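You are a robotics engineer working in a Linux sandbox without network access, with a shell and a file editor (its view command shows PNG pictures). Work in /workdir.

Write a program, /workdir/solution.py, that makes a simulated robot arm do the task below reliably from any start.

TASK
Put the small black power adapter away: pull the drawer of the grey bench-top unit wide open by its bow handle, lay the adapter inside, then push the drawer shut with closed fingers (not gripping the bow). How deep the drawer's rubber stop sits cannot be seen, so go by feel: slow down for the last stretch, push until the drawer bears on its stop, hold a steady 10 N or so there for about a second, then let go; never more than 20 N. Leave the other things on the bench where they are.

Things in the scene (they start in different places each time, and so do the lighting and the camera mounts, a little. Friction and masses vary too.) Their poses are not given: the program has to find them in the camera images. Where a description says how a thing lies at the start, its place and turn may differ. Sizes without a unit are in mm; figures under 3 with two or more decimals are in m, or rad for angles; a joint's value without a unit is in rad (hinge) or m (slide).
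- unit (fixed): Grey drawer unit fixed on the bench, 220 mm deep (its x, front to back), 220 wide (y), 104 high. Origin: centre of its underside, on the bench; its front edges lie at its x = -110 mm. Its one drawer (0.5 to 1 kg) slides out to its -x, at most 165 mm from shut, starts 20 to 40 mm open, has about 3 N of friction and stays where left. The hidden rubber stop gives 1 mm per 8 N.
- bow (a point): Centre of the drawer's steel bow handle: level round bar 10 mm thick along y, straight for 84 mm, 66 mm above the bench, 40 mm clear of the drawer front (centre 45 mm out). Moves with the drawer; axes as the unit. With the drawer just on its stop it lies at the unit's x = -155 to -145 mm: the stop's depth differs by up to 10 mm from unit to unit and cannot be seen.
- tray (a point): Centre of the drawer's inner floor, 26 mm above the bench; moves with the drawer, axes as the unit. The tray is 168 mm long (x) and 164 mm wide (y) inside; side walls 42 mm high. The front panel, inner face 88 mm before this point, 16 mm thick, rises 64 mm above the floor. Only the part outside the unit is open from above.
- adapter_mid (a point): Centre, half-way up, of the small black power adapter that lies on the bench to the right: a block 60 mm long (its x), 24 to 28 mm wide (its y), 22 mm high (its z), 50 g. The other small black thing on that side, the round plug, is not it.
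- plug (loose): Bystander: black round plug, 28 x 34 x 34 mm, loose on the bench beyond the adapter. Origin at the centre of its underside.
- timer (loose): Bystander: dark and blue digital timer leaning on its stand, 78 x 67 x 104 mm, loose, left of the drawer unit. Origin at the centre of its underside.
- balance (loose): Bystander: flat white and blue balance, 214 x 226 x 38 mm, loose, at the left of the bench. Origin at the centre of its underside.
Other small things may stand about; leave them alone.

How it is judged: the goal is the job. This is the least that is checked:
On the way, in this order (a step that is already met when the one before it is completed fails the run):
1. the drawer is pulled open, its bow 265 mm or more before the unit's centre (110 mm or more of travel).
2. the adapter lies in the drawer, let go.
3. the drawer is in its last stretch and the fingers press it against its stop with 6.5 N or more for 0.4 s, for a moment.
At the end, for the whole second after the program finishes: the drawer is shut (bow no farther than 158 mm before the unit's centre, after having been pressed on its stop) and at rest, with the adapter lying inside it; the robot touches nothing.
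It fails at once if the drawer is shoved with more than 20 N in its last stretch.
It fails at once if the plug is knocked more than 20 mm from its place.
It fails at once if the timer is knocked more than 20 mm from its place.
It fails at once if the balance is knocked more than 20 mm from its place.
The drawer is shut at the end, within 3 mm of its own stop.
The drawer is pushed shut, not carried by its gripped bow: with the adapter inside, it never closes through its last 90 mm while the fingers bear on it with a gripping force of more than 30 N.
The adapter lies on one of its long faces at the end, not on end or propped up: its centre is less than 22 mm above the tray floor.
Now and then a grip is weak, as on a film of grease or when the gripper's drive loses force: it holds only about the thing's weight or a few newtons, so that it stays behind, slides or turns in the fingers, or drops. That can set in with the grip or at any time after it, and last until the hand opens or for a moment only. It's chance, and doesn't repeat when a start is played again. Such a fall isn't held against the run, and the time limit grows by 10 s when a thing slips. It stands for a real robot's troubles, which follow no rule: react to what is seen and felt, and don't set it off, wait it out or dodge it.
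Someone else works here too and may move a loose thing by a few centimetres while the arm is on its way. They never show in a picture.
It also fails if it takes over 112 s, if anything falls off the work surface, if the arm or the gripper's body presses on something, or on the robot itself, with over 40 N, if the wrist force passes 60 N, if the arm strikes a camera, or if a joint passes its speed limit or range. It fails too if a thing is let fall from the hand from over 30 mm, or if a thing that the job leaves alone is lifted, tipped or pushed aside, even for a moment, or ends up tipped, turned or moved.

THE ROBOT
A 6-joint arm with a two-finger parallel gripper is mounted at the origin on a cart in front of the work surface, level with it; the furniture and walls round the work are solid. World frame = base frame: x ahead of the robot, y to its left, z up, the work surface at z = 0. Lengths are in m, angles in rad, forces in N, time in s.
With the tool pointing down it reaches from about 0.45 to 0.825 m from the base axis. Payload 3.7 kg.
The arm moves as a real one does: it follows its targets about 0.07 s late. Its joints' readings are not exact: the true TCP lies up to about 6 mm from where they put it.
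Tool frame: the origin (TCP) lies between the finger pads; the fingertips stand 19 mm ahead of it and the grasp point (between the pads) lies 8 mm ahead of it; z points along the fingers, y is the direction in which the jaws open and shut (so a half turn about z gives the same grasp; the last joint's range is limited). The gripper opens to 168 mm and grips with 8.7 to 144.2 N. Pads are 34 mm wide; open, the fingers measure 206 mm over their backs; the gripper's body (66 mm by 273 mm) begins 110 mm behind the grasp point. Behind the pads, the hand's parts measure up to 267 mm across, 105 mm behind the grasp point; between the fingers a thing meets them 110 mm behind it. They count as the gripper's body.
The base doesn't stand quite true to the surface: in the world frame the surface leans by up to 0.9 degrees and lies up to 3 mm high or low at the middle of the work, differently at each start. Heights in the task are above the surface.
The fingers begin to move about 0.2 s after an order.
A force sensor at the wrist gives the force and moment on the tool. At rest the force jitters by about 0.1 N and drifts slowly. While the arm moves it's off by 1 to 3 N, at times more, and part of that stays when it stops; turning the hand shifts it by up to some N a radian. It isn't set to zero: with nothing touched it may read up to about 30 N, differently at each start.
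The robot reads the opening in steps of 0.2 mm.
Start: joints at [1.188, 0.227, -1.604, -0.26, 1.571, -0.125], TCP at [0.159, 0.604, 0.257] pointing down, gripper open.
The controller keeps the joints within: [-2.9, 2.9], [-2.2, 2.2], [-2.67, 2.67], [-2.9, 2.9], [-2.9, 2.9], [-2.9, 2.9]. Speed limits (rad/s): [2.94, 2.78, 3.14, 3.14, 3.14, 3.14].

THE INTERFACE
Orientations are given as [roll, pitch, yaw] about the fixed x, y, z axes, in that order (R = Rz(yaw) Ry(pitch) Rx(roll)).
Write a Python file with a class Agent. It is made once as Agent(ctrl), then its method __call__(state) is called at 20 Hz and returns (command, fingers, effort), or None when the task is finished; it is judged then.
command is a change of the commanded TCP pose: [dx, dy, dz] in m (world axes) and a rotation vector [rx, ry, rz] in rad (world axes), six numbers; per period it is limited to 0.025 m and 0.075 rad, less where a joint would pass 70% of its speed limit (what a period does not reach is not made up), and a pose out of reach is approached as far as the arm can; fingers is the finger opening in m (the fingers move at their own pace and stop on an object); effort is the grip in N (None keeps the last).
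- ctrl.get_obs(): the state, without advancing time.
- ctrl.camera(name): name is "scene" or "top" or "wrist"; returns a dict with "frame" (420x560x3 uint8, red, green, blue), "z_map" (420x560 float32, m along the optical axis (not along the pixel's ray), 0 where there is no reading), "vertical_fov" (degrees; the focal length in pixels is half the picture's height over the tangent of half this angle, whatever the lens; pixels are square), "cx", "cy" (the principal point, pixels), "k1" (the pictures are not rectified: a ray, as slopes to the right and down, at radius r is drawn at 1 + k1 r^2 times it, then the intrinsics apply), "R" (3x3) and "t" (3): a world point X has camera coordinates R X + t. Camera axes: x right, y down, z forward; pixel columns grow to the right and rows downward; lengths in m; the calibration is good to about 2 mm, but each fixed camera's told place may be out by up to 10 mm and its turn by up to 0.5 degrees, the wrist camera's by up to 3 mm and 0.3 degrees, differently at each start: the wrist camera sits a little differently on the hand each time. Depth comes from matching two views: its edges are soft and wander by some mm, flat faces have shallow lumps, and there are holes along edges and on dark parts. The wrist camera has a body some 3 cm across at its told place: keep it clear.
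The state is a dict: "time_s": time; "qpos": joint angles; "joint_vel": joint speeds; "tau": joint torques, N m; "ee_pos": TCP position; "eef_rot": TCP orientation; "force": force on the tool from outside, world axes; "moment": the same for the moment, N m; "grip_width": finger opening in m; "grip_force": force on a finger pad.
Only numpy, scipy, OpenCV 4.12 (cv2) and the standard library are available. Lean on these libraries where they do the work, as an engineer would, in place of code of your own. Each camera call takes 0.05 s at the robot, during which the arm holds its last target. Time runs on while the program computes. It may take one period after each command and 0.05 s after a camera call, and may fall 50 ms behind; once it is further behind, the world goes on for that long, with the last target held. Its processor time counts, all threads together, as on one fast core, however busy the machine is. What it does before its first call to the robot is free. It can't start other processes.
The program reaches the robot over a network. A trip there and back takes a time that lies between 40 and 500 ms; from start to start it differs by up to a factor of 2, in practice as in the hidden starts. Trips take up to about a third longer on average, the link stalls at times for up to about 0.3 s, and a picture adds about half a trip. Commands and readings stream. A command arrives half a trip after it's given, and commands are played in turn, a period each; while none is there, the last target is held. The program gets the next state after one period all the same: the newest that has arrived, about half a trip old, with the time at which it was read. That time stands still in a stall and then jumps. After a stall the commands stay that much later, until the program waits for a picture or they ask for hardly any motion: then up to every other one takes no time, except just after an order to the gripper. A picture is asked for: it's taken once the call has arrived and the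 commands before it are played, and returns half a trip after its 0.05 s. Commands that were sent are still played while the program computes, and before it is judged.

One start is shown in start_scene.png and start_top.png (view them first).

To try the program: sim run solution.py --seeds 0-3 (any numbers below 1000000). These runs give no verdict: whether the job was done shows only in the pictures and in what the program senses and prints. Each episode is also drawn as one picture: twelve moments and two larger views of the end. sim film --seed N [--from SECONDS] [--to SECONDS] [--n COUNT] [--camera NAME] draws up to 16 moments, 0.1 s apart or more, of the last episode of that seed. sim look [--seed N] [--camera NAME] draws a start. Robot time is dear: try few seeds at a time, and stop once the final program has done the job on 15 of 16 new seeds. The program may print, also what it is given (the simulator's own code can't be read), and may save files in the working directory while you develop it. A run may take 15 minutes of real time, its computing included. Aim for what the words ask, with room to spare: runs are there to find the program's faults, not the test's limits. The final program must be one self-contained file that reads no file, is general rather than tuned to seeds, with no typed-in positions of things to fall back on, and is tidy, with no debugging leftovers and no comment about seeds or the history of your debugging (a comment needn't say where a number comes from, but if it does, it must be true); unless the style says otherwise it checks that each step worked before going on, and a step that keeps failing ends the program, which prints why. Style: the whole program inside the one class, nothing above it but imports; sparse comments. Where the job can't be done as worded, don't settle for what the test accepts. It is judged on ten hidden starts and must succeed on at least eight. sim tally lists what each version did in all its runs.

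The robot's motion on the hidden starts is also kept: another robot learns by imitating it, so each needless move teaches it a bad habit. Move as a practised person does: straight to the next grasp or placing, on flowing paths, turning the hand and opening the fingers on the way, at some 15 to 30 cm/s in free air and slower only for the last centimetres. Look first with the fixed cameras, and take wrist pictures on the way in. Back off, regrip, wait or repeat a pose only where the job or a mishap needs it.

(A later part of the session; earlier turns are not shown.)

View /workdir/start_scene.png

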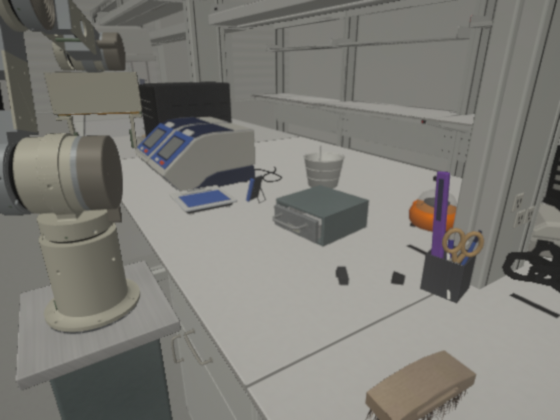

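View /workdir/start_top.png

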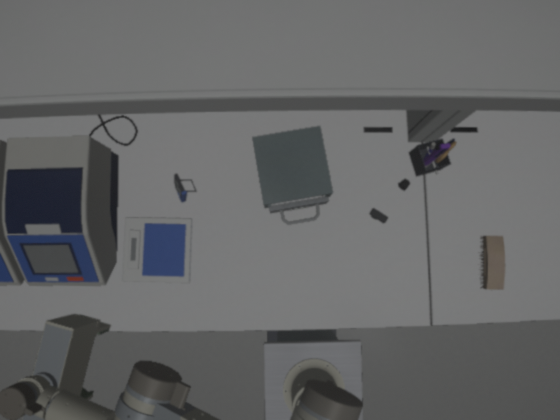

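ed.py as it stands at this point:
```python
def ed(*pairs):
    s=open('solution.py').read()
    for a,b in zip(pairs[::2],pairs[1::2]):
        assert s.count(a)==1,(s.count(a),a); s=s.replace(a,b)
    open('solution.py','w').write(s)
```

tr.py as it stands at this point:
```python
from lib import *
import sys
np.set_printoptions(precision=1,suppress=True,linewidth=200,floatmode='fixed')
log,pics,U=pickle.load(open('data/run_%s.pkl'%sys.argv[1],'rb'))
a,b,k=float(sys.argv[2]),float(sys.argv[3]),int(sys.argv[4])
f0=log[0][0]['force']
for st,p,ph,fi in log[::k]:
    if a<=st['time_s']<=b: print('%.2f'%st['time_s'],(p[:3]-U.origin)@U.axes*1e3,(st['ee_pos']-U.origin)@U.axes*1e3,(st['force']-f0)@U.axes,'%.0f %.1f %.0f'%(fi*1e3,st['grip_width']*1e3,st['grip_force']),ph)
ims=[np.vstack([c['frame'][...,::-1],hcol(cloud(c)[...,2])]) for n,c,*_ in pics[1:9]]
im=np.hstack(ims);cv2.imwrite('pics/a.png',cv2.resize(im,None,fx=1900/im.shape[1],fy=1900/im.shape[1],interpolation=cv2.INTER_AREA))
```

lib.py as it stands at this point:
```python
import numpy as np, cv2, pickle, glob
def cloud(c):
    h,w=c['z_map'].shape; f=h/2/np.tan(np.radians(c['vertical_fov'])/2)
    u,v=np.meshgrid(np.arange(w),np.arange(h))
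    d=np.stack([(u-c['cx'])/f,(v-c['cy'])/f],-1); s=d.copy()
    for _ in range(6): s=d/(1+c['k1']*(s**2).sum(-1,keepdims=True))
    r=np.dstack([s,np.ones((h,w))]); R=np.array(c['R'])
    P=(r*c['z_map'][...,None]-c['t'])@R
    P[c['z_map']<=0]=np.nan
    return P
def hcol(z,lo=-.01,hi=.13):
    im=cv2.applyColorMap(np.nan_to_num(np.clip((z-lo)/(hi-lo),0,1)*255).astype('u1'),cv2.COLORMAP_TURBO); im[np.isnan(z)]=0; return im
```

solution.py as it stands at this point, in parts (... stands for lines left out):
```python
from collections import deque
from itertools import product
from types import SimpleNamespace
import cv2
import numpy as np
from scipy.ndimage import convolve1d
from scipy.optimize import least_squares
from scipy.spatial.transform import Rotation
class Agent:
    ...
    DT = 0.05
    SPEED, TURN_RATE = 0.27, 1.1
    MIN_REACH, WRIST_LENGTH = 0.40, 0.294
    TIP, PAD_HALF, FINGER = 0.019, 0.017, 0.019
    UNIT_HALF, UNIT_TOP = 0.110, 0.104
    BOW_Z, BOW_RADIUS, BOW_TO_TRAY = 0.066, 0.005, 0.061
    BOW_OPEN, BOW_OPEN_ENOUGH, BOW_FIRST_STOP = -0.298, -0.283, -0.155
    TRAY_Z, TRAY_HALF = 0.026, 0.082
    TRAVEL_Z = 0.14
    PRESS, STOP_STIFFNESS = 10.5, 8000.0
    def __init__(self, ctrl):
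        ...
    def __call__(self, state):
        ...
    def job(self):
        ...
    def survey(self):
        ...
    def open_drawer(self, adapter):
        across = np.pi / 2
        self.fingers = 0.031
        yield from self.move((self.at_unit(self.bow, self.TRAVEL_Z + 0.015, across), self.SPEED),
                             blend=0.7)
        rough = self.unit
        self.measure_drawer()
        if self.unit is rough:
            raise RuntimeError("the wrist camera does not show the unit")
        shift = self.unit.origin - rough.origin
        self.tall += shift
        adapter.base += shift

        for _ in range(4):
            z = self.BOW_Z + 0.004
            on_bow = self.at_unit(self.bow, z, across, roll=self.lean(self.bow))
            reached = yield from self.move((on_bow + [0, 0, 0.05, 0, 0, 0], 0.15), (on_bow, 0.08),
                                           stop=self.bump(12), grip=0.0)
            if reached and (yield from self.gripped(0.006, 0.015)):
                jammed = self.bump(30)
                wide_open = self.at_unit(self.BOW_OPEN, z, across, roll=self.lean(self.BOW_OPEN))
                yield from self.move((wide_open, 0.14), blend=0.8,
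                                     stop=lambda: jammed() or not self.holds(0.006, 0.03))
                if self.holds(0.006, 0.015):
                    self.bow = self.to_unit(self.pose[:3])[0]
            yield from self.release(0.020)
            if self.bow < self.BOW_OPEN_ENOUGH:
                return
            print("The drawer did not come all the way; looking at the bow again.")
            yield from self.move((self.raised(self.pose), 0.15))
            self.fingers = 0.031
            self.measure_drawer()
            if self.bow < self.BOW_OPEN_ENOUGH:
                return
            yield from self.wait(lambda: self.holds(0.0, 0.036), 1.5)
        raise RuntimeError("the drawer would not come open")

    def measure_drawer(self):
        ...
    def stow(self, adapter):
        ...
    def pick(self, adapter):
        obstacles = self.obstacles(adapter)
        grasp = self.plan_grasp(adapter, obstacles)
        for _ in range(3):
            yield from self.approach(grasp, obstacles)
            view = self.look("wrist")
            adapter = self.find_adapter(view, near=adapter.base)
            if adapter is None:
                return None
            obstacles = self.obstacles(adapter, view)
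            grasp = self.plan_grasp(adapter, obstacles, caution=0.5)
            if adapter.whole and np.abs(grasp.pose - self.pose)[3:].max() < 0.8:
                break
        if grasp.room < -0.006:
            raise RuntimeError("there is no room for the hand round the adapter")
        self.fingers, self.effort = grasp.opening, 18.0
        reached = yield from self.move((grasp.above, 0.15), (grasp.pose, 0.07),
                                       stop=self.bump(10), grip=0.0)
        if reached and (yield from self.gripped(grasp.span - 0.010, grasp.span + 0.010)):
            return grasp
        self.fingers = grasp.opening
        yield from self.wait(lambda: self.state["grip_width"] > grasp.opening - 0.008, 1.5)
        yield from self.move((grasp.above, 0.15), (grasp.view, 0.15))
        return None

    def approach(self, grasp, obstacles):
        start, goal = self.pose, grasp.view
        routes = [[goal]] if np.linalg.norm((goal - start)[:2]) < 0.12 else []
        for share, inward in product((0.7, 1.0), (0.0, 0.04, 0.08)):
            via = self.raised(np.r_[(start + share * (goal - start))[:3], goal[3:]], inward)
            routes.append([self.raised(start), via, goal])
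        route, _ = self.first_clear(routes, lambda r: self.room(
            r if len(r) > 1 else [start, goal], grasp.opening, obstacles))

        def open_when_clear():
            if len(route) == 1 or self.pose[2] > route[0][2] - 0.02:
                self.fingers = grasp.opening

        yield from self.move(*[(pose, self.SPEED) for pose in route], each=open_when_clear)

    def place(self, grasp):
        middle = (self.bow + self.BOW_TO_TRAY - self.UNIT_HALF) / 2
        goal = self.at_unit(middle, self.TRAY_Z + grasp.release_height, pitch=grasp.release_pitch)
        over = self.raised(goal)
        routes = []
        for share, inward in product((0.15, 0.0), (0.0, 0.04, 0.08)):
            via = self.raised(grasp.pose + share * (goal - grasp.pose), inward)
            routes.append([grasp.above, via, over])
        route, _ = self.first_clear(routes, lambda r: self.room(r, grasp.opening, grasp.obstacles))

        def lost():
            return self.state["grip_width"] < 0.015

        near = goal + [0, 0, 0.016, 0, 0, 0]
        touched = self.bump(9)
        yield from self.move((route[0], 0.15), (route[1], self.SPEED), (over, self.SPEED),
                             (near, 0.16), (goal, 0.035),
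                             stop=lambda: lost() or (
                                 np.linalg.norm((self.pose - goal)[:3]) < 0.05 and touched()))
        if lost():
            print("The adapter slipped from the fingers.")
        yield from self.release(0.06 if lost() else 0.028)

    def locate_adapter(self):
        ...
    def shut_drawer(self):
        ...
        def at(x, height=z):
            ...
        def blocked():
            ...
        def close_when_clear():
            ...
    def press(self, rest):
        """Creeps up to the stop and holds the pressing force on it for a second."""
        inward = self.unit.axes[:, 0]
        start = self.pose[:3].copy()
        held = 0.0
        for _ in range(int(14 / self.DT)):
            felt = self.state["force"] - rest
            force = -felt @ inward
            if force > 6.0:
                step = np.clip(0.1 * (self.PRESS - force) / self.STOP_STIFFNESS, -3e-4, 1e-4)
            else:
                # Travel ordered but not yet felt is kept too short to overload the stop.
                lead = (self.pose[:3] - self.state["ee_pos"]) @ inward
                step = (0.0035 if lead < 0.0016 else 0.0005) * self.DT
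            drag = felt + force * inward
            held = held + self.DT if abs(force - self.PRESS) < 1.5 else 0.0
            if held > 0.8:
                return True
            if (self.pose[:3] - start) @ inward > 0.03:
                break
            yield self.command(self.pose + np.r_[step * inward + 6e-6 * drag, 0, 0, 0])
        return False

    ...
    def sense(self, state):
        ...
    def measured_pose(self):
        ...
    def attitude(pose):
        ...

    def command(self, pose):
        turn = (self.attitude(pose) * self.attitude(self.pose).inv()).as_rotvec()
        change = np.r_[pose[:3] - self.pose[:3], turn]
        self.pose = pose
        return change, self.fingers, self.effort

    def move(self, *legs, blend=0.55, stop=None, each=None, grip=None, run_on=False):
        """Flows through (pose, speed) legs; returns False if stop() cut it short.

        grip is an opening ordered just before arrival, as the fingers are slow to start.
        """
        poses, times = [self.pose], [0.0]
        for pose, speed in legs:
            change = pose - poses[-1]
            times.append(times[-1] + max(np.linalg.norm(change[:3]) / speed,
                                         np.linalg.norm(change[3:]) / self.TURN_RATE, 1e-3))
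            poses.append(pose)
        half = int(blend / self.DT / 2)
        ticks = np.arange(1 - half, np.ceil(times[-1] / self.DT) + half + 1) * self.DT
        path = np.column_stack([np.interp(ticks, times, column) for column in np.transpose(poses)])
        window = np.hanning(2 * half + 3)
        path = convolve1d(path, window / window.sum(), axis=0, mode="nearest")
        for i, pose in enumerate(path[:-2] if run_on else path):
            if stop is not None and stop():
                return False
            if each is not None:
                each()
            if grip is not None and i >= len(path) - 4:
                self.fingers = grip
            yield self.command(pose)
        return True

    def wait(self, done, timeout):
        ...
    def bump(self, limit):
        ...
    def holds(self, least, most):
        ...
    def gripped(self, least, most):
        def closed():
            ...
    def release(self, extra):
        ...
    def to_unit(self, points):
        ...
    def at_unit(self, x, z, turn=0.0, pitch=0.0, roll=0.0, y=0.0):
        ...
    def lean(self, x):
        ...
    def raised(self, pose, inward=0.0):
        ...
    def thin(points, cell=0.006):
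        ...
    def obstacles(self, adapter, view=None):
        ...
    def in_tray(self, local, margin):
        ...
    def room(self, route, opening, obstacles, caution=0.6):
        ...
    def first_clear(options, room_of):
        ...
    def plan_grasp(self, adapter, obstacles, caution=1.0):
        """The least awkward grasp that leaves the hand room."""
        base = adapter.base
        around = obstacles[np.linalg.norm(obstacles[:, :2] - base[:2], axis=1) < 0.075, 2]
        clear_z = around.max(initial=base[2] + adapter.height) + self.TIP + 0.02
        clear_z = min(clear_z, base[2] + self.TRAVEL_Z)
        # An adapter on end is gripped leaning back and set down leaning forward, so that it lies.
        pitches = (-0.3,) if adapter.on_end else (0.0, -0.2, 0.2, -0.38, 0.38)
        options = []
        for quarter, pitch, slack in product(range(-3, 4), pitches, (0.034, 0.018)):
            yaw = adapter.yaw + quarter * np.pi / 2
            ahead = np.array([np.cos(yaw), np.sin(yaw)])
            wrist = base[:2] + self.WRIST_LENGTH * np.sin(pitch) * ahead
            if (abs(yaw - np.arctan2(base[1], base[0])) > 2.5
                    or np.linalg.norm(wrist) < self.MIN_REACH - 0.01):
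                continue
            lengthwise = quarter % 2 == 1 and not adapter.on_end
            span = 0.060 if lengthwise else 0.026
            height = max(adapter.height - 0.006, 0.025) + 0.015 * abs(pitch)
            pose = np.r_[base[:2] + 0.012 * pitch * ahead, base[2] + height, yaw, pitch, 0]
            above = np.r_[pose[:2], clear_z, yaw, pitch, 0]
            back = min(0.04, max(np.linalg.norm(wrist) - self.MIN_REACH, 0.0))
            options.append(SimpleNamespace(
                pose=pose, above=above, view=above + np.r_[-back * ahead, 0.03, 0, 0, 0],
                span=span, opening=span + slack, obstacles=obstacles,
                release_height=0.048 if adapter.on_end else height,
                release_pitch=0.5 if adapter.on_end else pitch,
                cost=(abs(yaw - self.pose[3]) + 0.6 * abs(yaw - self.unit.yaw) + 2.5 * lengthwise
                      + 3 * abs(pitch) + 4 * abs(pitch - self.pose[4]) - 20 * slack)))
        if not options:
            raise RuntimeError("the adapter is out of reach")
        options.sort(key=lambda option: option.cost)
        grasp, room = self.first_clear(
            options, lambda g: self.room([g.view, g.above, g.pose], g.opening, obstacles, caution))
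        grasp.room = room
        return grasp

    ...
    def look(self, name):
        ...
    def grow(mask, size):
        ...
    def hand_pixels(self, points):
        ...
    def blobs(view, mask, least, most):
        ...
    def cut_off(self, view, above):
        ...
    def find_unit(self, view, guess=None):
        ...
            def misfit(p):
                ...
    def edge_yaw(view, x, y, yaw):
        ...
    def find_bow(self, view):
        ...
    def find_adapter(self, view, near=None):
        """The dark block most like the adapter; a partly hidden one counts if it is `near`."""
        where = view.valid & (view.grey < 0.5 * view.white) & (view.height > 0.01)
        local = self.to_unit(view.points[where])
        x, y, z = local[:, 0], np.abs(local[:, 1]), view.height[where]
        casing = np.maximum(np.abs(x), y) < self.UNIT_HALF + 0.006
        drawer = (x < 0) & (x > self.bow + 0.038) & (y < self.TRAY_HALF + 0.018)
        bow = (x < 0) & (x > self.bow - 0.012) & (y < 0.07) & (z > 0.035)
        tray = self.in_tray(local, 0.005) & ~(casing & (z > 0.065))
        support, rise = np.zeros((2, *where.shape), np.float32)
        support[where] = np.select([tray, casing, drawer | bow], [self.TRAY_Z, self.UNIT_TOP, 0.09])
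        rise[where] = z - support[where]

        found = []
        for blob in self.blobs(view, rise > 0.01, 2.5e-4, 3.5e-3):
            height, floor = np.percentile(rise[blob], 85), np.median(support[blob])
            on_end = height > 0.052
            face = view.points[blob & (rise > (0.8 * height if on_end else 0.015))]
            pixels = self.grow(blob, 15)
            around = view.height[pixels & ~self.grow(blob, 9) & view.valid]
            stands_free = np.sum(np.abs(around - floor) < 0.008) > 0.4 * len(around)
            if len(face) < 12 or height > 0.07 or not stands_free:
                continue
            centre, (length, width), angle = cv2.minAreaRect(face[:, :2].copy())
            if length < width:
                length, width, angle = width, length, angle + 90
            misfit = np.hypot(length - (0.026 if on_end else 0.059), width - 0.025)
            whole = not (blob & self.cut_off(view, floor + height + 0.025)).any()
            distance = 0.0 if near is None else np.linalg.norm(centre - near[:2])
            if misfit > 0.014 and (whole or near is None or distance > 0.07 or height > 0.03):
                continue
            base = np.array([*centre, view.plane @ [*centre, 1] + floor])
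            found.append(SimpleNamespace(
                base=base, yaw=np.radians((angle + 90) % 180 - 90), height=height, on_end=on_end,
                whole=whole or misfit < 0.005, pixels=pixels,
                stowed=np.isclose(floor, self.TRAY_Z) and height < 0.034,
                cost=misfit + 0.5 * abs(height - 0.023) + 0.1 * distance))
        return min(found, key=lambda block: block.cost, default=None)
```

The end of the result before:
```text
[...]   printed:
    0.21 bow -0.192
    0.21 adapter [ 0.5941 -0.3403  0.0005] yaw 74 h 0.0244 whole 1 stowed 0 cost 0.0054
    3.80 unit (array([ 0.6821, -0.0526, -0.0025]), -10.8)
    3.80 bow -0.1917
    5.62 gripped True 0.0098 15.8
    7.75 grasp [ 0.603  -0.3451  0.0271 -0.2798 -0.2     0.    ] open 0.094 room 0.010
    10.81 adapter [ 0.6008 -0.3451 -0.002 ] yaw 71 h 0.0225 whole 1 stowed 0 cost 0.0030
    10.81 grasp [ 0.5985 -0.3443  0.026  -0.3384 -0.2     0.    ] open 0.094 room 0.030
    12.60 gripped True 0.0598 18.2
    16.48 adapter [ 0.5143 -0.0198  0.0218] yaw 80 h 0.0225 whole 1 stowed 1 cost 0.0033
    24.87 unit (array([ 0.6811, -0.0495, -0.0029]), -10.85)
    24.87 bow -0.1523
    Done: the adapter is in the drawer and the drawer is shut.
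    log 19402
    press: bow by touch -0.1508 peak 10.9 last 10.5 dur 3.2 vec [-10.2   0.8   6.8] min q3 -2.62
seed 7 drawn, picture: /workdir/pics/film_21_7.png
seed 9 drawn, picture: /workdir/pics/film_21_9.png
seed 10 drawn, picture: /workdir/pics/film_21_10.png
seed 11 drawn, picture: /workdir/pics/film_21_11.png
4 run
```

```bash
cd /workdir; python3 - <<'E'
from ed import ed
ed('''        routes = [[goal]] if np.linalg.norm((goal - start)[:2]) < 0.12 else []
''','''        routes = []
        if np.linalg.norm((goal - start)[:2]) < 0.12:
            routes.append([np.r_[start[:2], max(start[2], goal[2]), start[3:]], goal])
''','''lambda r: self.room(
            r if len(r) > 1 else [start, goal], grasp.opening, obstacles))''','lambda r: self.room(r, grasp.opening, obstacles))',
'if len(route) == 1 or self.pose[2]','if self.pose[2]',
'''(goal, 0.035),
                             stop=lambda: lost() or (
                                 np.linalg.norm((self.pose - goal)[:3]) < 0.05 and touched()))''',
'''(goal, 0.035), brake=lost,
                             stop=lambda: np.linalg.norm(self.pose - goal) < 0.05 and touched())''',
'stop=None, each=None','stop=None, brake=None, each=None',
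'''returns False if stop() cut it short.

''','''returns False if it was cut short.

        stop() halts it at once and brake() gently; run_on hands over before it is quite at rest.
''',
'''            if each is not None:
''','''            if brake is not None and brake():
                for step in np.outer((0.8, 0.6, 0.4, 0.2), pose - self.pose):
                    yield self.command(self.pose + step)
                return False
            if each is not None:
''',
'''stop=lambda: jammed() or not self.holds(0.006, 0.03))''','''stop=self.bump(30), brake=lambda: not self.holds(0.006, 0.03))''',
'''                jammed = self.bump(30)
''','',
'''            if misfit > 0.014 and (whole or near is None or distance > 0.07 or height > 0.03):
''','''            glimpsed = not whole and near is not None and distance < 0.07 and height < 0.03
            if misfit > 0.012 + 2 * view.pixel[blob].mean() and not glimpsed:
''')
E
cat > inj.txt <<'E'

Logged = Agent
class Agent(Logged):
    n=0; b=0
    def __call__(s, st):
        r=super().__call__(st)
        if r is None: return r
        ph=s.log[-1][2]; u=s.to_unit(s.pose[:3])
        if BOW and s.b<2 and ph=='open_drawer/move' and s.fingers==0 and u[0]<-.2:
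            s.b=1; return r[0],.05,r[2]
        if s.b==1: s.b=2
        if 'place' in ph and u[1]>DROP and s.n<3:
            s.n+=1; s.P('INJECT drop',u); return r[0],st['grip_width']+.01,r[2]
        return r
E
inj(){ (cat solution.py wrap.txt; echo "BOW=$2;DROP=$3"; cat inj.txt) > inj_$1.py; sim run inj_$1.py --seeds $1; }
inj 12 1 -0.25; inj 13 0 -0.17; inj 14 0 -0.135
```

```text
seed 12: ran (40.44 s, 0.12 s of it while the program computed)
  peaks (forces smoothed over 0.04 s; joint_speed as a share of its limit): {'wrist_N': 15.61, 'joint_speed': 0.5}
  printed:
    0.20 bow -0.1871
    0.20 adapter [ 0.4684 -0.2781 -0.0041] yaw 30 h 0.0253 whole 1 stowed 0 cost 0.0058
    3.29 unit (array([0.6684, 0.163 , 0.0031]), -7.49)
    3.29 bow -0.1879
    4.98 gripped True 0.0098 20.1
    The drawer did not come all the way; looking at the bow again.
    7.88 unit (array([0.6681, 0.1634, 0.0027]), -7.52)
    7.88 bow -0.2584
    10.28 gripped True 0.0098 14.8
    11.82 grasp [ 0.466  -0.2874  0.0262  0.5164  0.      0.    ] open 0.060 room inf
    14.86 adapter [ 0.4676 -0.2896  0.0053] yaw 24 h 0.0225 whole 1 stowed 0 cost 0.0029
    14.86 grasp [ 0.4676 -0.2896  0.0303  0.4242  0.      0.    ] open 0.060 room 0.129
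    16.72 gripped True 0.0277 18.0
    18.16 INJECT drop [-0.1558 -0.2377  0.1397]
    18.22 INJECT drop [-0.1568 -0.2243  0.1398]
    18.27 INJECT drop [-0.1577 -0.2108  0.1398]
    The adapter slipped from the fingers.
    19.90 adapter [ 0.4762 -0.003   0.0026] yaw 43 h 0.0226 whole 1 stowed 0 cost 0.0193
    The adapter is not lying in the drawer; picking it up again.
    19.90 grasp [ 0.4762 -0.003   0.0276  0.7495  0.      0.    ] open 0.060 room 0.008
    21.73 adapter [ 0.4743 -0.0023  0.0032] yaw 43 h 0.0226 whole 1 stowed 0 cost 0.0029
    21.73 grasp [ 0.4743 -0.0023  0.0282  0.7527  0.      0.    ] open 0.060 room 0.019
    23.53 gripped True 0.0277 18.0
    27.02 adapter [0.4952 0.1893 0.0281] yaw -7 h 0.0223 whole 1 stowed 1 cost 0.0038
    39.02 unit (array([0.6728, 0.1633, 0.0036]), -7.51)
    39.02 bow -0.1504
    Done: the adapter is in the drawer and the drawer is shut.
    log 38809
    press: bow by touch -0.1463 peak 12.7 last 9.2 dur 6.9 vec [-9.3  0.5  0.8] min q3 -2.60
seed 12 drawn, picture: /workdir/pics/film_22_12.png
1 run
seed 13: ran (19.5 s, 0.32 s of it while the program computed)
  peaks (forces smoothed over 0.04 s; joint_speed as a share of its limit): {'wrist_N': 18.67, 'joint_speed': 0.28}; upsets: ['adapter was moved 32 mm at 9.3 s']
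  printed:
    0.22 bow -0.191
    0.22 adapter [ 0.574  -0.2711  0.0019] yaw -13 h 0.0232 whole 1 stowed 0 cost 0.0047
    3.83 unit (array([ 0.7498,  0.0187, -0.0002]), -5.58)
    3.83 bow -0.192
    5.67 gripped True 0.0098 16.3
    7.83 grasp [ 0.5618 -0.2808  0.0225 -0.2349  0.      0.    ] open 0.060 room 0.029
    10.88 adapter [ 0.5428 -0.312   0.0003] yaw -14 h 0.0226 whole 1 stowed 0 cost 0.0062
    10.88 grasp [ 0.5428 -0.312   0.0253 -0.2442  0.      0.    ] open 0.060 room 0.090
    12.81 gripped True 0.0277 18.0
    14.11 INJECT drop [-0.1746 -0.1588  0.1398]
    14.16 INJECT drop [-0.1745 -0.1453  0.1397]
    14.21 INJECT drop [-0.1745 -0.1318  0.1396]
    The adapter slipped from the fingers.
    16.38 adapter [ 0.5539 -0.0737  0.0011] yaw -5 h 0.0229 whole 0 stowed 0 cost 0.0171
    The adapter is not lying in the drawer; picking it up again.
    16.38 grasp [ 0.5539 -0.0737  0.0261 -0.0912  0.      0.    ] open 0.060 room -0.013
    17.98 adapter [ 0.5539 -0.0729  0.001 ] yaw -5 h 0.0227 whole 1 stowed 0 cost 0.0053
    17.98 grasp [ 0.5539 -0.0729  0.026  -0.0945  0.      0.    ] open 0.060 room -0.006
    Stopped: there is no room for the hand round the adapter
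    log 20717
seed 13 drawn, picture: /workdir/pics/film_23_13.png
1 run
seed 14: ran (26.47 s, 0.11 s of it while the program computed)
  peaks (forces smoothed over 0.04 s; joint_speed as a share of its limit): {'wrist_N': 13.1, 'joint_speed': 0.33}
  printed:
    0.22 bow -0.1756
    0.22 adapter [ 0.6081 -0.218   0.0055] yaw 17 h 0.0238 whole 1 stowed 0 cost 0.0062
    3.56 unit (array([0.7094, 0.1132, 0.0003]), 8.22)
    3.56 bow -0.1766
    5.36 gripped True 0.0098 14.5
    7.56 grasp [ 0.6099 -0.2329  0.027   0.2905  0.      0.    ] open 0.060 room 0.006
    10.40 adapter [ 0.6049 -0.2332  0.0025] yaw 16 h 0.0227 whole 1 stowed 0 cost 0.0029
    10.40 grasp [ 0.6049 -0.2332  0.0275  0.2721  0.      0.    ] open 0.060 room 0.020
    12.19 gripped True 0.0279 18.3
    13.54 INJECT drop [-0.1653 -0.1259  0.1399]
    13.59 INJECT drop [-0.1662 -0.1124  0.14  ]
    13.65 INJECT drop [-0.167  -0.0989  0.14  ]
    The adapter slipped from the fingers.
    15.37 adapter [0.5225 0.1117 0.0259] yaw 25 h 0.0224 whole 1 stowed 1 cost 0.0055
    25.04 unit (array([0.7102, 0.1153, 0.0012]), 8.14)
    25.04 bow -0.1474
    Done: the adapter is in the drawer and the drawer is shut.
    log 22984
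    press: bow by touch -0.1452 peak 11.2 last 10.8 dur 4.7 vec [-10.6   0.6   7.5] min q3 -2.59
seed 14 drawn, picture: /workdir/pics/film_24_14.png
1 run
```

```bash
cd /workdir; python3 tr.py 38809 34 38.2 2; python3 tr.py 20717 14 18 4
```

View /workdir/pics/a.png

```text
34.06 [-168.5   -0.0   70.3] [-169.8    0.4   71.2] [-3.2 -0.6 -0.4] 0 0.5 2 shut_drawer/press
34.17 [-168.1   -0.1   70.3] [-169.4    0.4   71.2] [-3.2 -0.6 -0.3] 0 0.5 2 shut_drawer/press
34.27 [-167.8   -0.1   70.3] [-169.1    0.4   71.2] [-4.3 -0.7  0.5] 0 0.5 2 shut_drawer/press
34.37 [-167.6   -0.1   70.3] [-168.8    0.4   71.2] [-6.2 -0.9  2.1] 0 0.5 3 shut_drawer/press
34.47 [-167.5   -0.1   70.4] [-168.6    0.4   71.1] [-8.1 -1.4  3.9] 0 0.5 4 shut_drawer/press
34.57 [-167.5   -0.1   70.4] [-168.3    0.4   71.1] [-9.9 -1.8  5.5] 0 0.5 5 shut_drawer/press
34.67 [-167.5   -0.1   70.5] [-168.1    0.4   71.1] [-11.7  -2.0   7.1] 0 0.5 6 shut_drawer/press
34.77 [-167.5   -0.2   70.6] [-167.9    0.4   71.1] [-12.7  -2.2   8.0] 0 0.5 6 shut_drawer/press
34.87 [-167.6   -0.2   70.7] [-167.9    0.4   71.1] [-12.7  -1.7   8.2] 0 0.5 6 shut_drawer/press
34.97 [-167.6   -0.2   70.8] [-167.9    0.4   71.0] [-12.7  -1.7   9.0] 0 0.5 6 shut_drawer/press
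35.07 [-167.7   -0.2   70.9] [-167.9    0.4   71.0] [-12.4  -1.4   9.4] 0 0.5 6 shut_drawer/press
35.17 [-167.7   -0.3   71.0] [-167.9    0.4   71.0] [-12.3  -1.4   9.7] 0 0.5 6 shut_drawer/press
35.27 [-167.8   -0.3   71.1] [-168.0    0.4   71.1] [-11.6  -1.2   7.9] 0 0.5 6 shut_drawer/press
35.38 [-167.8   -0.3   71.2] [-168.1    0.4   71.1] [-10.8  -0.9   6.1] 0 0.5 5 shut_drawer/press
35.47 [-167.8   -0.3   71.2] [-168.2    0.4   71.2] [-10.3  -0.7   4.7] 0 0.5 5 shut_drawer/press
35.58 [-167.7   -0.3   71.3] [-168.2    0.4   71.2] [-9.9 -0.2  3.5] 0 0.5 5 shut_drawer/press
35.67 [-167.7   -0.3   71.3] [-168.3    0.4   71.2] [-9.5 -0.1  3.0] 0 0.5 5 shut_drawer/press
35.77 [-167.7   -0.3   71.4] [-168.3    0.4   71.2] [-9.2 -0.1  2.8] 0 0.5 5 shut_drawer/press
35.86 [-167.7   -0.3   71.4] [-168.3    0.4   71.2] [-9.0  0.1  2.6] 0 0.5 5 shut_drawer/press
35.98 [-167.6   -0.3   71.4] [-168.3    0.4   71.2] [-9.0  0.3  2.6] 0 0.5 4 shut_drawer/press
36.07 [-167.6   -0.3   71.4] [-168.4    0.4   71.2] [-8.9  0.3  2.6] 0 0.5 4 shut_drawer/press
36.17 [-167.5   -0.3   71.5] [-168.4    0.4   71.2] [-8.7  0.6  2.8] 0 0.5 4 shut_drawer/press
36.27 [-167.5   -0.3   71.5] [-168.4    0.4   71.2] [-8.6  0.7  3.1] 0 0.5 4 shut_drawer/press
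36.36 [-167.4   -0.3   71.5] [-168.4    0.4   71.2] [-8.8  0.5  2.9] 0 0.5 4 shut_drawer/press
36.45 [-167.4   -0.3   71.6] [-168.4    0.4   71.2] [-8.9  0.7  2.7] 0 0.5 4 shut_drawer/press
36.57 [-167.3   -0.3   71.6] [-168.3    0.4   71.2] [-8.8  0.6  2.4] 0 0.5 4 shut_drawer/press
36.67 [-167.3   -0.3   71.6] [-168.3    0.3   71.2] [-9.0  0.6  2.3] 0 0.5 4 shut_drawer/press
36.76 [-167.3   -0.3   71.6] [-168.3    0.4   71.3] [-8.9  0.5  2.2] 0 0.5 4 shut_drawer/press
36.88 [-167.2   -0.3   71.7] [-168.3    0.3   71.3] [-9.2  0.7  1.9] 0 0.5 5 shut_drawer/press
36.97 [-167.2   -0.3   71.7] [-168.3    0.3   71.3] [-9.2  0.7  1.8] 0 0.5 5 shut_drawer/press
37.07 [-167.2   -0.3   71.7] [-168.3    0.4   71.3] [-9.2  0.7  1.7] 0 0.5 5 shut_drawer/press
37.17 [-167.1   -0.2   71.7] [-168.3    0.4   71.3] [-9.2  0.6  1.6] 0 0.5 5 shut_drawer/press
37.27 [-167.1   -0.2   71.7] [-168.3    0.4   71.3] [-9.3  0.5  1.5] 0 0.5 5 shut_drawer/press
37.38 [-167.1   -0.2   71.7] [-168.3    0.4   71.3] [-9.5  0.5  1.2] 0 0.5 5 shut_drawer/press
37.47 [-167.0   -0.2   71.8] [-168.3    0.4   71.3] [-9.5  0.4  1.1] 0 0.5 5 shut_drawer/press
37.57 [-167.1   -0.2   71.8] [-168.2    0.4   71.3] [-9.5  0.6  0.9] 0 0.5 5 shut_drawer/move
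37.67 [-167.6   -0.2   71.7] [-168.2    0.4   71.3] [-9.5  0.5  0.8] 0 0.5 5 shut_drawer/move
37.77 [-169.7   -0.2   71.5] [-168.2    0.4   71.3] [-9.7  0.5  0.7] 0 0.5 5 shut_drawer/move
37.88 [-173.5   -0.1   71.4] [-168.2    0.4   71.3] [-9.5  0.4  0.5] 0 0.5 5 shut_drawer/move
37.97 [-178.4   -0.1   73.1] [-168.5    0.3   71.4] [-5.9  2.2 -1.5] 0 0.5 3 shut_drawer/move
38.08 [-182.9   -0.0   79.1] [-169.9   -0.2   71.8] [0.6 0.2 0.3] 0 0.5 0 shut_drawer/move
38.17 [-186.5   -0.0   89.9] [-173.8   -0.4   72.1] [ 0.4  0.2 -0.4] 0 0.5 0 shut_drawer/move
14.05 [-174.6 -172.3  139.8] [-176.7 -295.2  124.9] [ 0.1 -0.5  2.2] 0 27.7 18 stow/place/move
14.26 [-174.5 -118.3  139.5] [-174.2 -244.9  142.0] [1.2 0.0 0.3] 0 27.7 18 stow/place/move
14.45 [-174.4  -64.3  139.0] [-175.6 -192.1  138.7] [ 0.7 -0.1 -0.7] 0 27.7 18 stow/place/move
14.65 [-174.2  -17.6  134.4] [-175.3 -138.1  138.5] [ 0.5 -0.0 -0.7] 0 27.7 18 stow/place/move
14.86 [-174.0   -0.3  112.6] [-175.1  -81.9  138.2] [ 0.4  0.2 -0.3] 0 34.8 0 stow/place/move
15.06 [-173.8    0.3   86.7] [-175.3  -30.0  136.8] [0.4 0.8 0.8] 0 6.6 0 stow/place/move
15.25 [-173.8    0.2   82.1] [-173.4   -1.3  124.4] [0.5 2.2 1.8] 60 0.5 0 stow/place/release/wait
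15.45 [-173.8    0.2   82.1] [-174.4    1.1   93.3] [ 0.6  0.4 -1.0] 60 0.5 0 stow/place/release/wait
15.65 [-173.8    0.2   82.1] [-175.3    0.5   79.3] [ 0.3 -0.0 -1.1] 60 0.5 0 stow/place/release/wait
15.86 [-173.8    0.2   82.1] [-173.4    0.6   83.6] [0.5 0.5 0.3] 60 9.1 0 stow/place/release/wait
16.57 [-173.8    0.2   84.8] [-173.2    0.6   83.8] [ 0.4  0.5 -0.0] 60 60.5 0 stow/pick/approach/move
16.77 [-175.0   -1.7  109.5] [-173.1    0.5   84.1] [0.8 0.4 0.1] 60 60.5 0 stow/pick/approach/move
16.98 [-186.2  -24.5  135.4] [-175.2    0.6   93.4] [ 0.9  0.4 -2.4] 60 60.5 0 stow/pick/approach/move
17.18 [-207.2  -68.6  143.8] [-178.1   -8.1  128.7] [0.8 2.5 1.3] 60 60.5 0 stow/pick/approach/move
17.38 [-223.2 -101.7  159.3] [-194.9  -45.8  144.3] [ 1.1  1.0 -0.6] 60 60.0 0 stow/pick/approach/move
17.57 [-227.2 -110.0  165.6] [-216.5  -89.8  154.2] [-0.2 -0.9 -0.8] 60 60.0 0 stow/pick/approach/move
```

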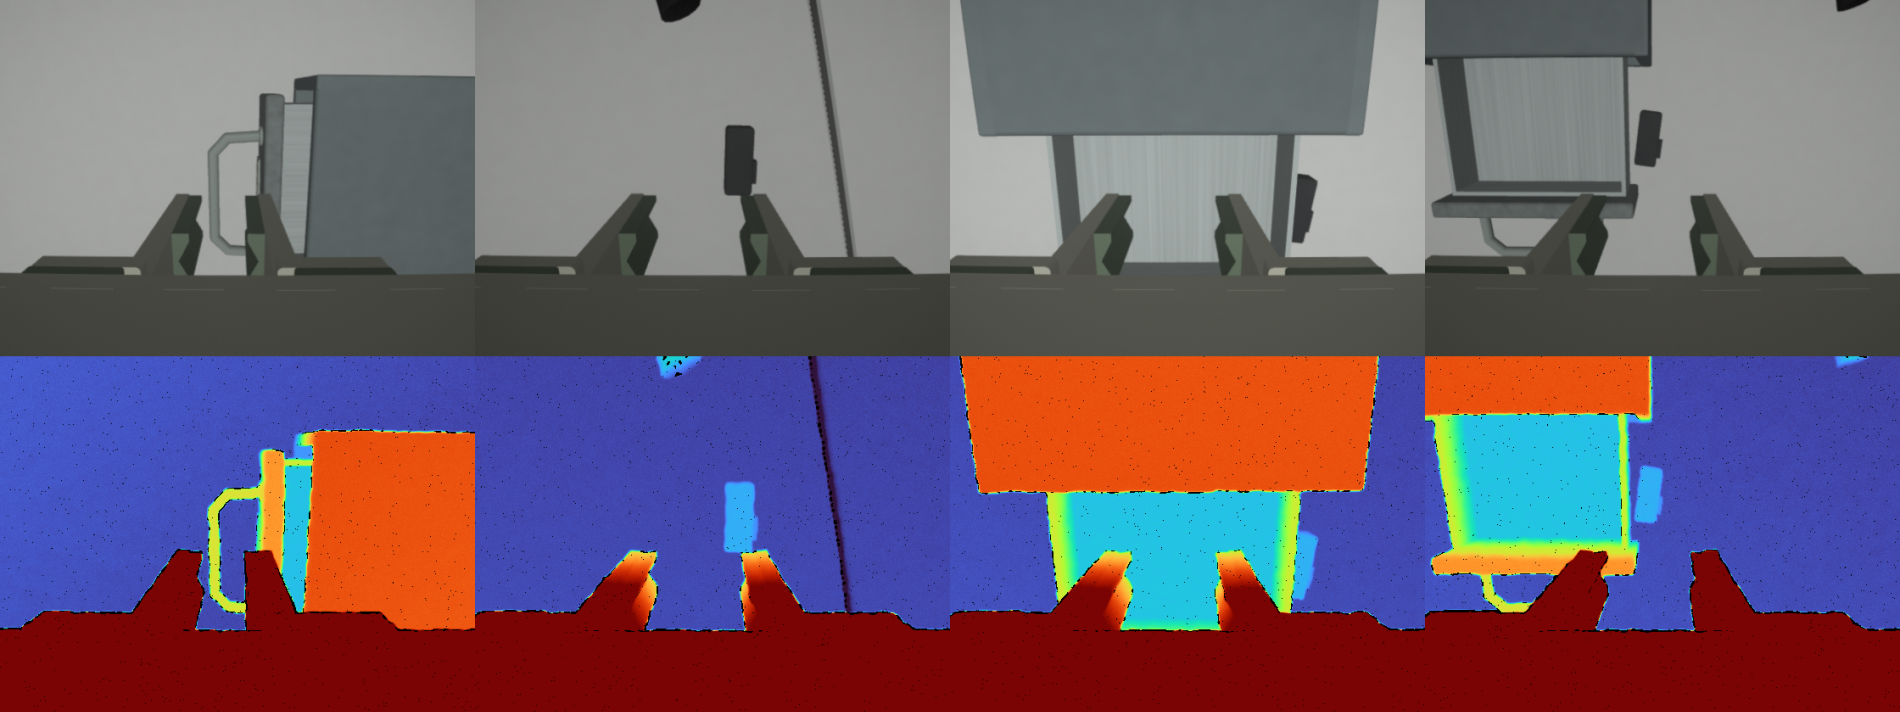

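```bash
cd /workdir; python3 - <<'E'
from lib import *
log,pics,U=pickle.load(open('data/run_20717.pkl','rb'))
L=(cloud(pics[-1][1]).reshape(-1,3)-U.origin)@U.axes
m=(L[:,0]>-.22)&(L[:,0]<-.13)&(abs(L[:,2]-.067)<.003)&(L[:,1]<0);print('wall',np.percentile(L[m,1],[3,50,97]))
m=(abs(L[:,0]+.245)<.01)&(abs(L[:,2]-.09)<.003);print('panel',np.percentile(L[m,1],[.5,99.5]))
from ed import ed
ed('''for quarter, pitch, slack in product(range(-3, 4), pitches, (0.034, 0.018)):''',
'''for quarter, pitch, slack, shift in product(range(-3, 4), pitches, (0.034, 0.016),
                                                    (0.0, -0.012, 0.012)):''',
'''            pose = np.r_[base[:2] + 0.012 * pitch * ahead, base[2] + height, yaw, pitch, 0]
            above = np.r_[pose[:2], clear_z''','''            spot = base[:2] + (shift + 0.012 * pitch) * ahead
            pose = np.r_[spot, base[2] + height, yaw, pitch, 0]
            above = np.r_[spot, clear_z''',
'- 20 * slack)))','- 20 * slack\n                      + 150 * abs(shift))))',
'''        drawer = (x < 0) & (x > self.bow + 0.038) & (y < self.TRAY_HALF + 0.018)
''','''        overhang = np.where(x < self.bow + self.BOW_TO_TRAY + 0.005, 0.02, 0.01)
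        drawer = (x < 0) & (x > self.bow + 0.038) & (y < self.TRAY_HALF + overhang)
''',
'''            if adapter.whole and np.abs(grasp.pose - self.pose)[3:].max() < 0.8:
''','''            well_seen = adapter.whole or np.linalg.norm((grasp.view - self.pose)[:2]) < 0.012
            if well_seen and np.abs(grasp.pose - self.pose)[3:].max() < 0.8:
''',
'["grip_width"] < 0.015','["grip_width"] < grasp.span - 0.011',
'''        held = 0.0
''','''        held, sliding = 0.0, []
''',
'''            if force > 6.0:
                step = np.clip(0.1 * (self.PRESS - force) / self.STOP_STIFFNESS, -3e-4, 1e-4)
''','''            sliding.append(min(force, 4.5))
            if force > np.median(sliding) + 1.5:
                step = 0.1 * (self.PRESS - force) / self.STOP_STIFFNESS * inward
''',
'''                step = (0.0035 if lead < 0.0016 else 0.0005) * self.DT
            drag = felt + force * inward
''','''                drag = felt + force * inward
                step = (0.0035 if lead < 0.0016 else 0.001) * self.DT * inward + 6e-6 * drag
''','np.r_[step * inward + 6e-6 * drag, 0, 0, 0]','np.r_[step, 0, 0, 0]','PRESS) < 1.5','PRESS) < 1.8')
E
inj(){ (cat solution.py wrap.txt; echo "BOW=$2;DROP=$3"; cat inj.txt) > inj_$1.py; sim run inj_$1.py --seeds $1; }
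inj 13 0 -0.17; inj 15 0 -0.15
```

```text
wall [-0.08625675 -0.08472382 -0.08268887]
panel [-0.0934811   0.09168192]
seed 13: ran (32.72 s, 0.19 s of it while the program computed)
  peaks (forces smoothed over 0.04 s; joint_speed as a share of its limit): {'wrist_N': 16.96, 'joint_speed': 0.28}; upsets: ['adapter was moved 32 mm at 9.2 s']
  printed:
    0.22 bow -0.191
    0.22 adapter [ 0.574  -0.2711  0.0019] yaw -13 h 0.0232 whole 1 stowed 0 cost 0.0047
    3.84 unit (array([ 0.7497,  0.0188, -0.0002]), -5.59)
    3.84 bow -0.192
    5.65 gripped True 0.0115 9.5
    7.75 grasp [ 0.5618 -0.2808  0.0225 -0.2349  0.      0.    ] open 0.060 room 0.029
    10.86 adapter [ 0.5426 -0.3117  0.0003] yaw -13 h 0.0226 whole 1 stowed 0 cost 0.0065
    10.86 grasp [ 0.5426 -0.3117  0.0253 -0.2228  0.      0.    ] open 0.060 room 0.091
    12.76 gripped True 0.0279 17.9
    14.05 INJECT drop [-0.1746 -0.1585  0.1397]
    14.11 INJECT drop [-0.1746 -0.145   0.1396]
    14.16 INJECT drop [-0.1745 -0.1315  0.1395]
    The adapter slipped from the fingers.
    16.33 adapter [ 0.5719 -0.1321  0.0008] yaw -2 h 0.0224 whole 1 stowed 0 cost 0.0237
    The adapter is not lying in the drawer; picking it up again.
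    16.33 grasp [ 0.5719 -0.1321  0.0258 -0.0358  0.      0.    ] open 0.060 room 0.000
    18.06 adapter [ 0.5718 -0.1311  0.0007] yaw -3 h 0.0225 whole 1 stowed 0 cost 0.0024
    18.06 grasp [ 0.5718 -0.1311  0.0257 -0.0561  0.      0.    ] open 0.060 room 0.013
    19.98 gripped True 0.0279 18.0
    23.71 adapter [0.5766 0.0354 0.0274] yaw -5 h 0.0223 whole 1 stowed 1 cost 0.0046
    31.28 unit (array([0.7509, 0.0179, 0.    ]), -5.59)
    31.28 bow -0.1545
    Done: the adapter is in the drawer and the drawer is shut.
    log 20717
    press: bow by touch -0.1533 peak 10.9 last 10.6 dur 2.4 vec [-10.8  -2.    6.7] min q3 -2.54
seed 13 drawn, picture: /workdir/pics/film_25_13.png
1 run
seed 15: ran (35.01 s, 0.21 s of it while the program computed)
  peaks (forces smoothed over 0.04 s; joint_speed as a share of its limit): {'wrist_N': 17.69, 'joint_speed': 0.37}
  printed:
    0.21 bow -0.1774
    0.21 adapter [ 0.4915 -0.2429 -0.0049] yaw 33 h 0.0228 whole 1 stowed 0 cost 0.0078
    3.58 unit (array([ 0.7171,  0.08  , -0.0001]), -10.54)
    3.58 bow -0.1773
    5.43 gripped True 0.0098 15.0
    7.78 grasp [ 0.4869 -0.2498  0.0198  0.5723  0.      0.    ] open 0.060 room inf
    10.58 adapter [ 0.4848 -0.247  -0.0042] yaw 35 h 0.0226 whole 1 stowed 0 cost 0.0021
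    10.58 grasp [ 0.4848 -0.247   0.0208  0.6038  0.      0.    ] open 0.060 room 0.122
    12.43 gripped True 0.0279 18.0
    13.82 INJECT drop [-0.1718 -0.1491  0.1406]
    13.88 INJECT drop [-0.172  -0.1356  0.1405]
    13.93 INJECT drop [-0.1721 -0.1221  0.1404]
    The adapter slipped from the fingers.
    15.64 adapter [ 0.4707 -0.0836 -0.0028] yaw -61 h 0.0224 whole 1 stowed 0 cost 0.0271
    The adapter is not lying in the drawer; picking it up again.
    15.64 grasp [ 0.4719 -0.0856  0.0252 -1.0604  0.2     0.    ] open 0.060 room 0.000
    17.69 adapter [ 0.4736 -0.0864 -0.0026] yaw -62 h 0.0225 whole 1 stowed 0 cost 0.0030
    17.69 grasp [ 0.4748 -0.0885  0.0254 -1.0754  0.2     0.    ] open 0.060 room 0.014
    19.48 gripped True 0.0277 18.0
    22.94 adapter [0.5444 0.1161 0.0263] yaw -10 h 0.0222 whole 1 stowed 1 cost 0.0054
    33.58 unit (array([ 0.7238,  0.0835, -0.0006]), -10.54)
    33.58 bow -0.1496
    Done: the adapter is in the drawer and the drawer is shut.
    log 56620
    press: bow by touch -0.1427 peak 11.8 last 11.3 dur 5.5 vec [-11.7  -1.1   7.6] min q3 -2.56
seed 15 drawn, picture: /workdir/pics/film_26_15.png
1 run
```

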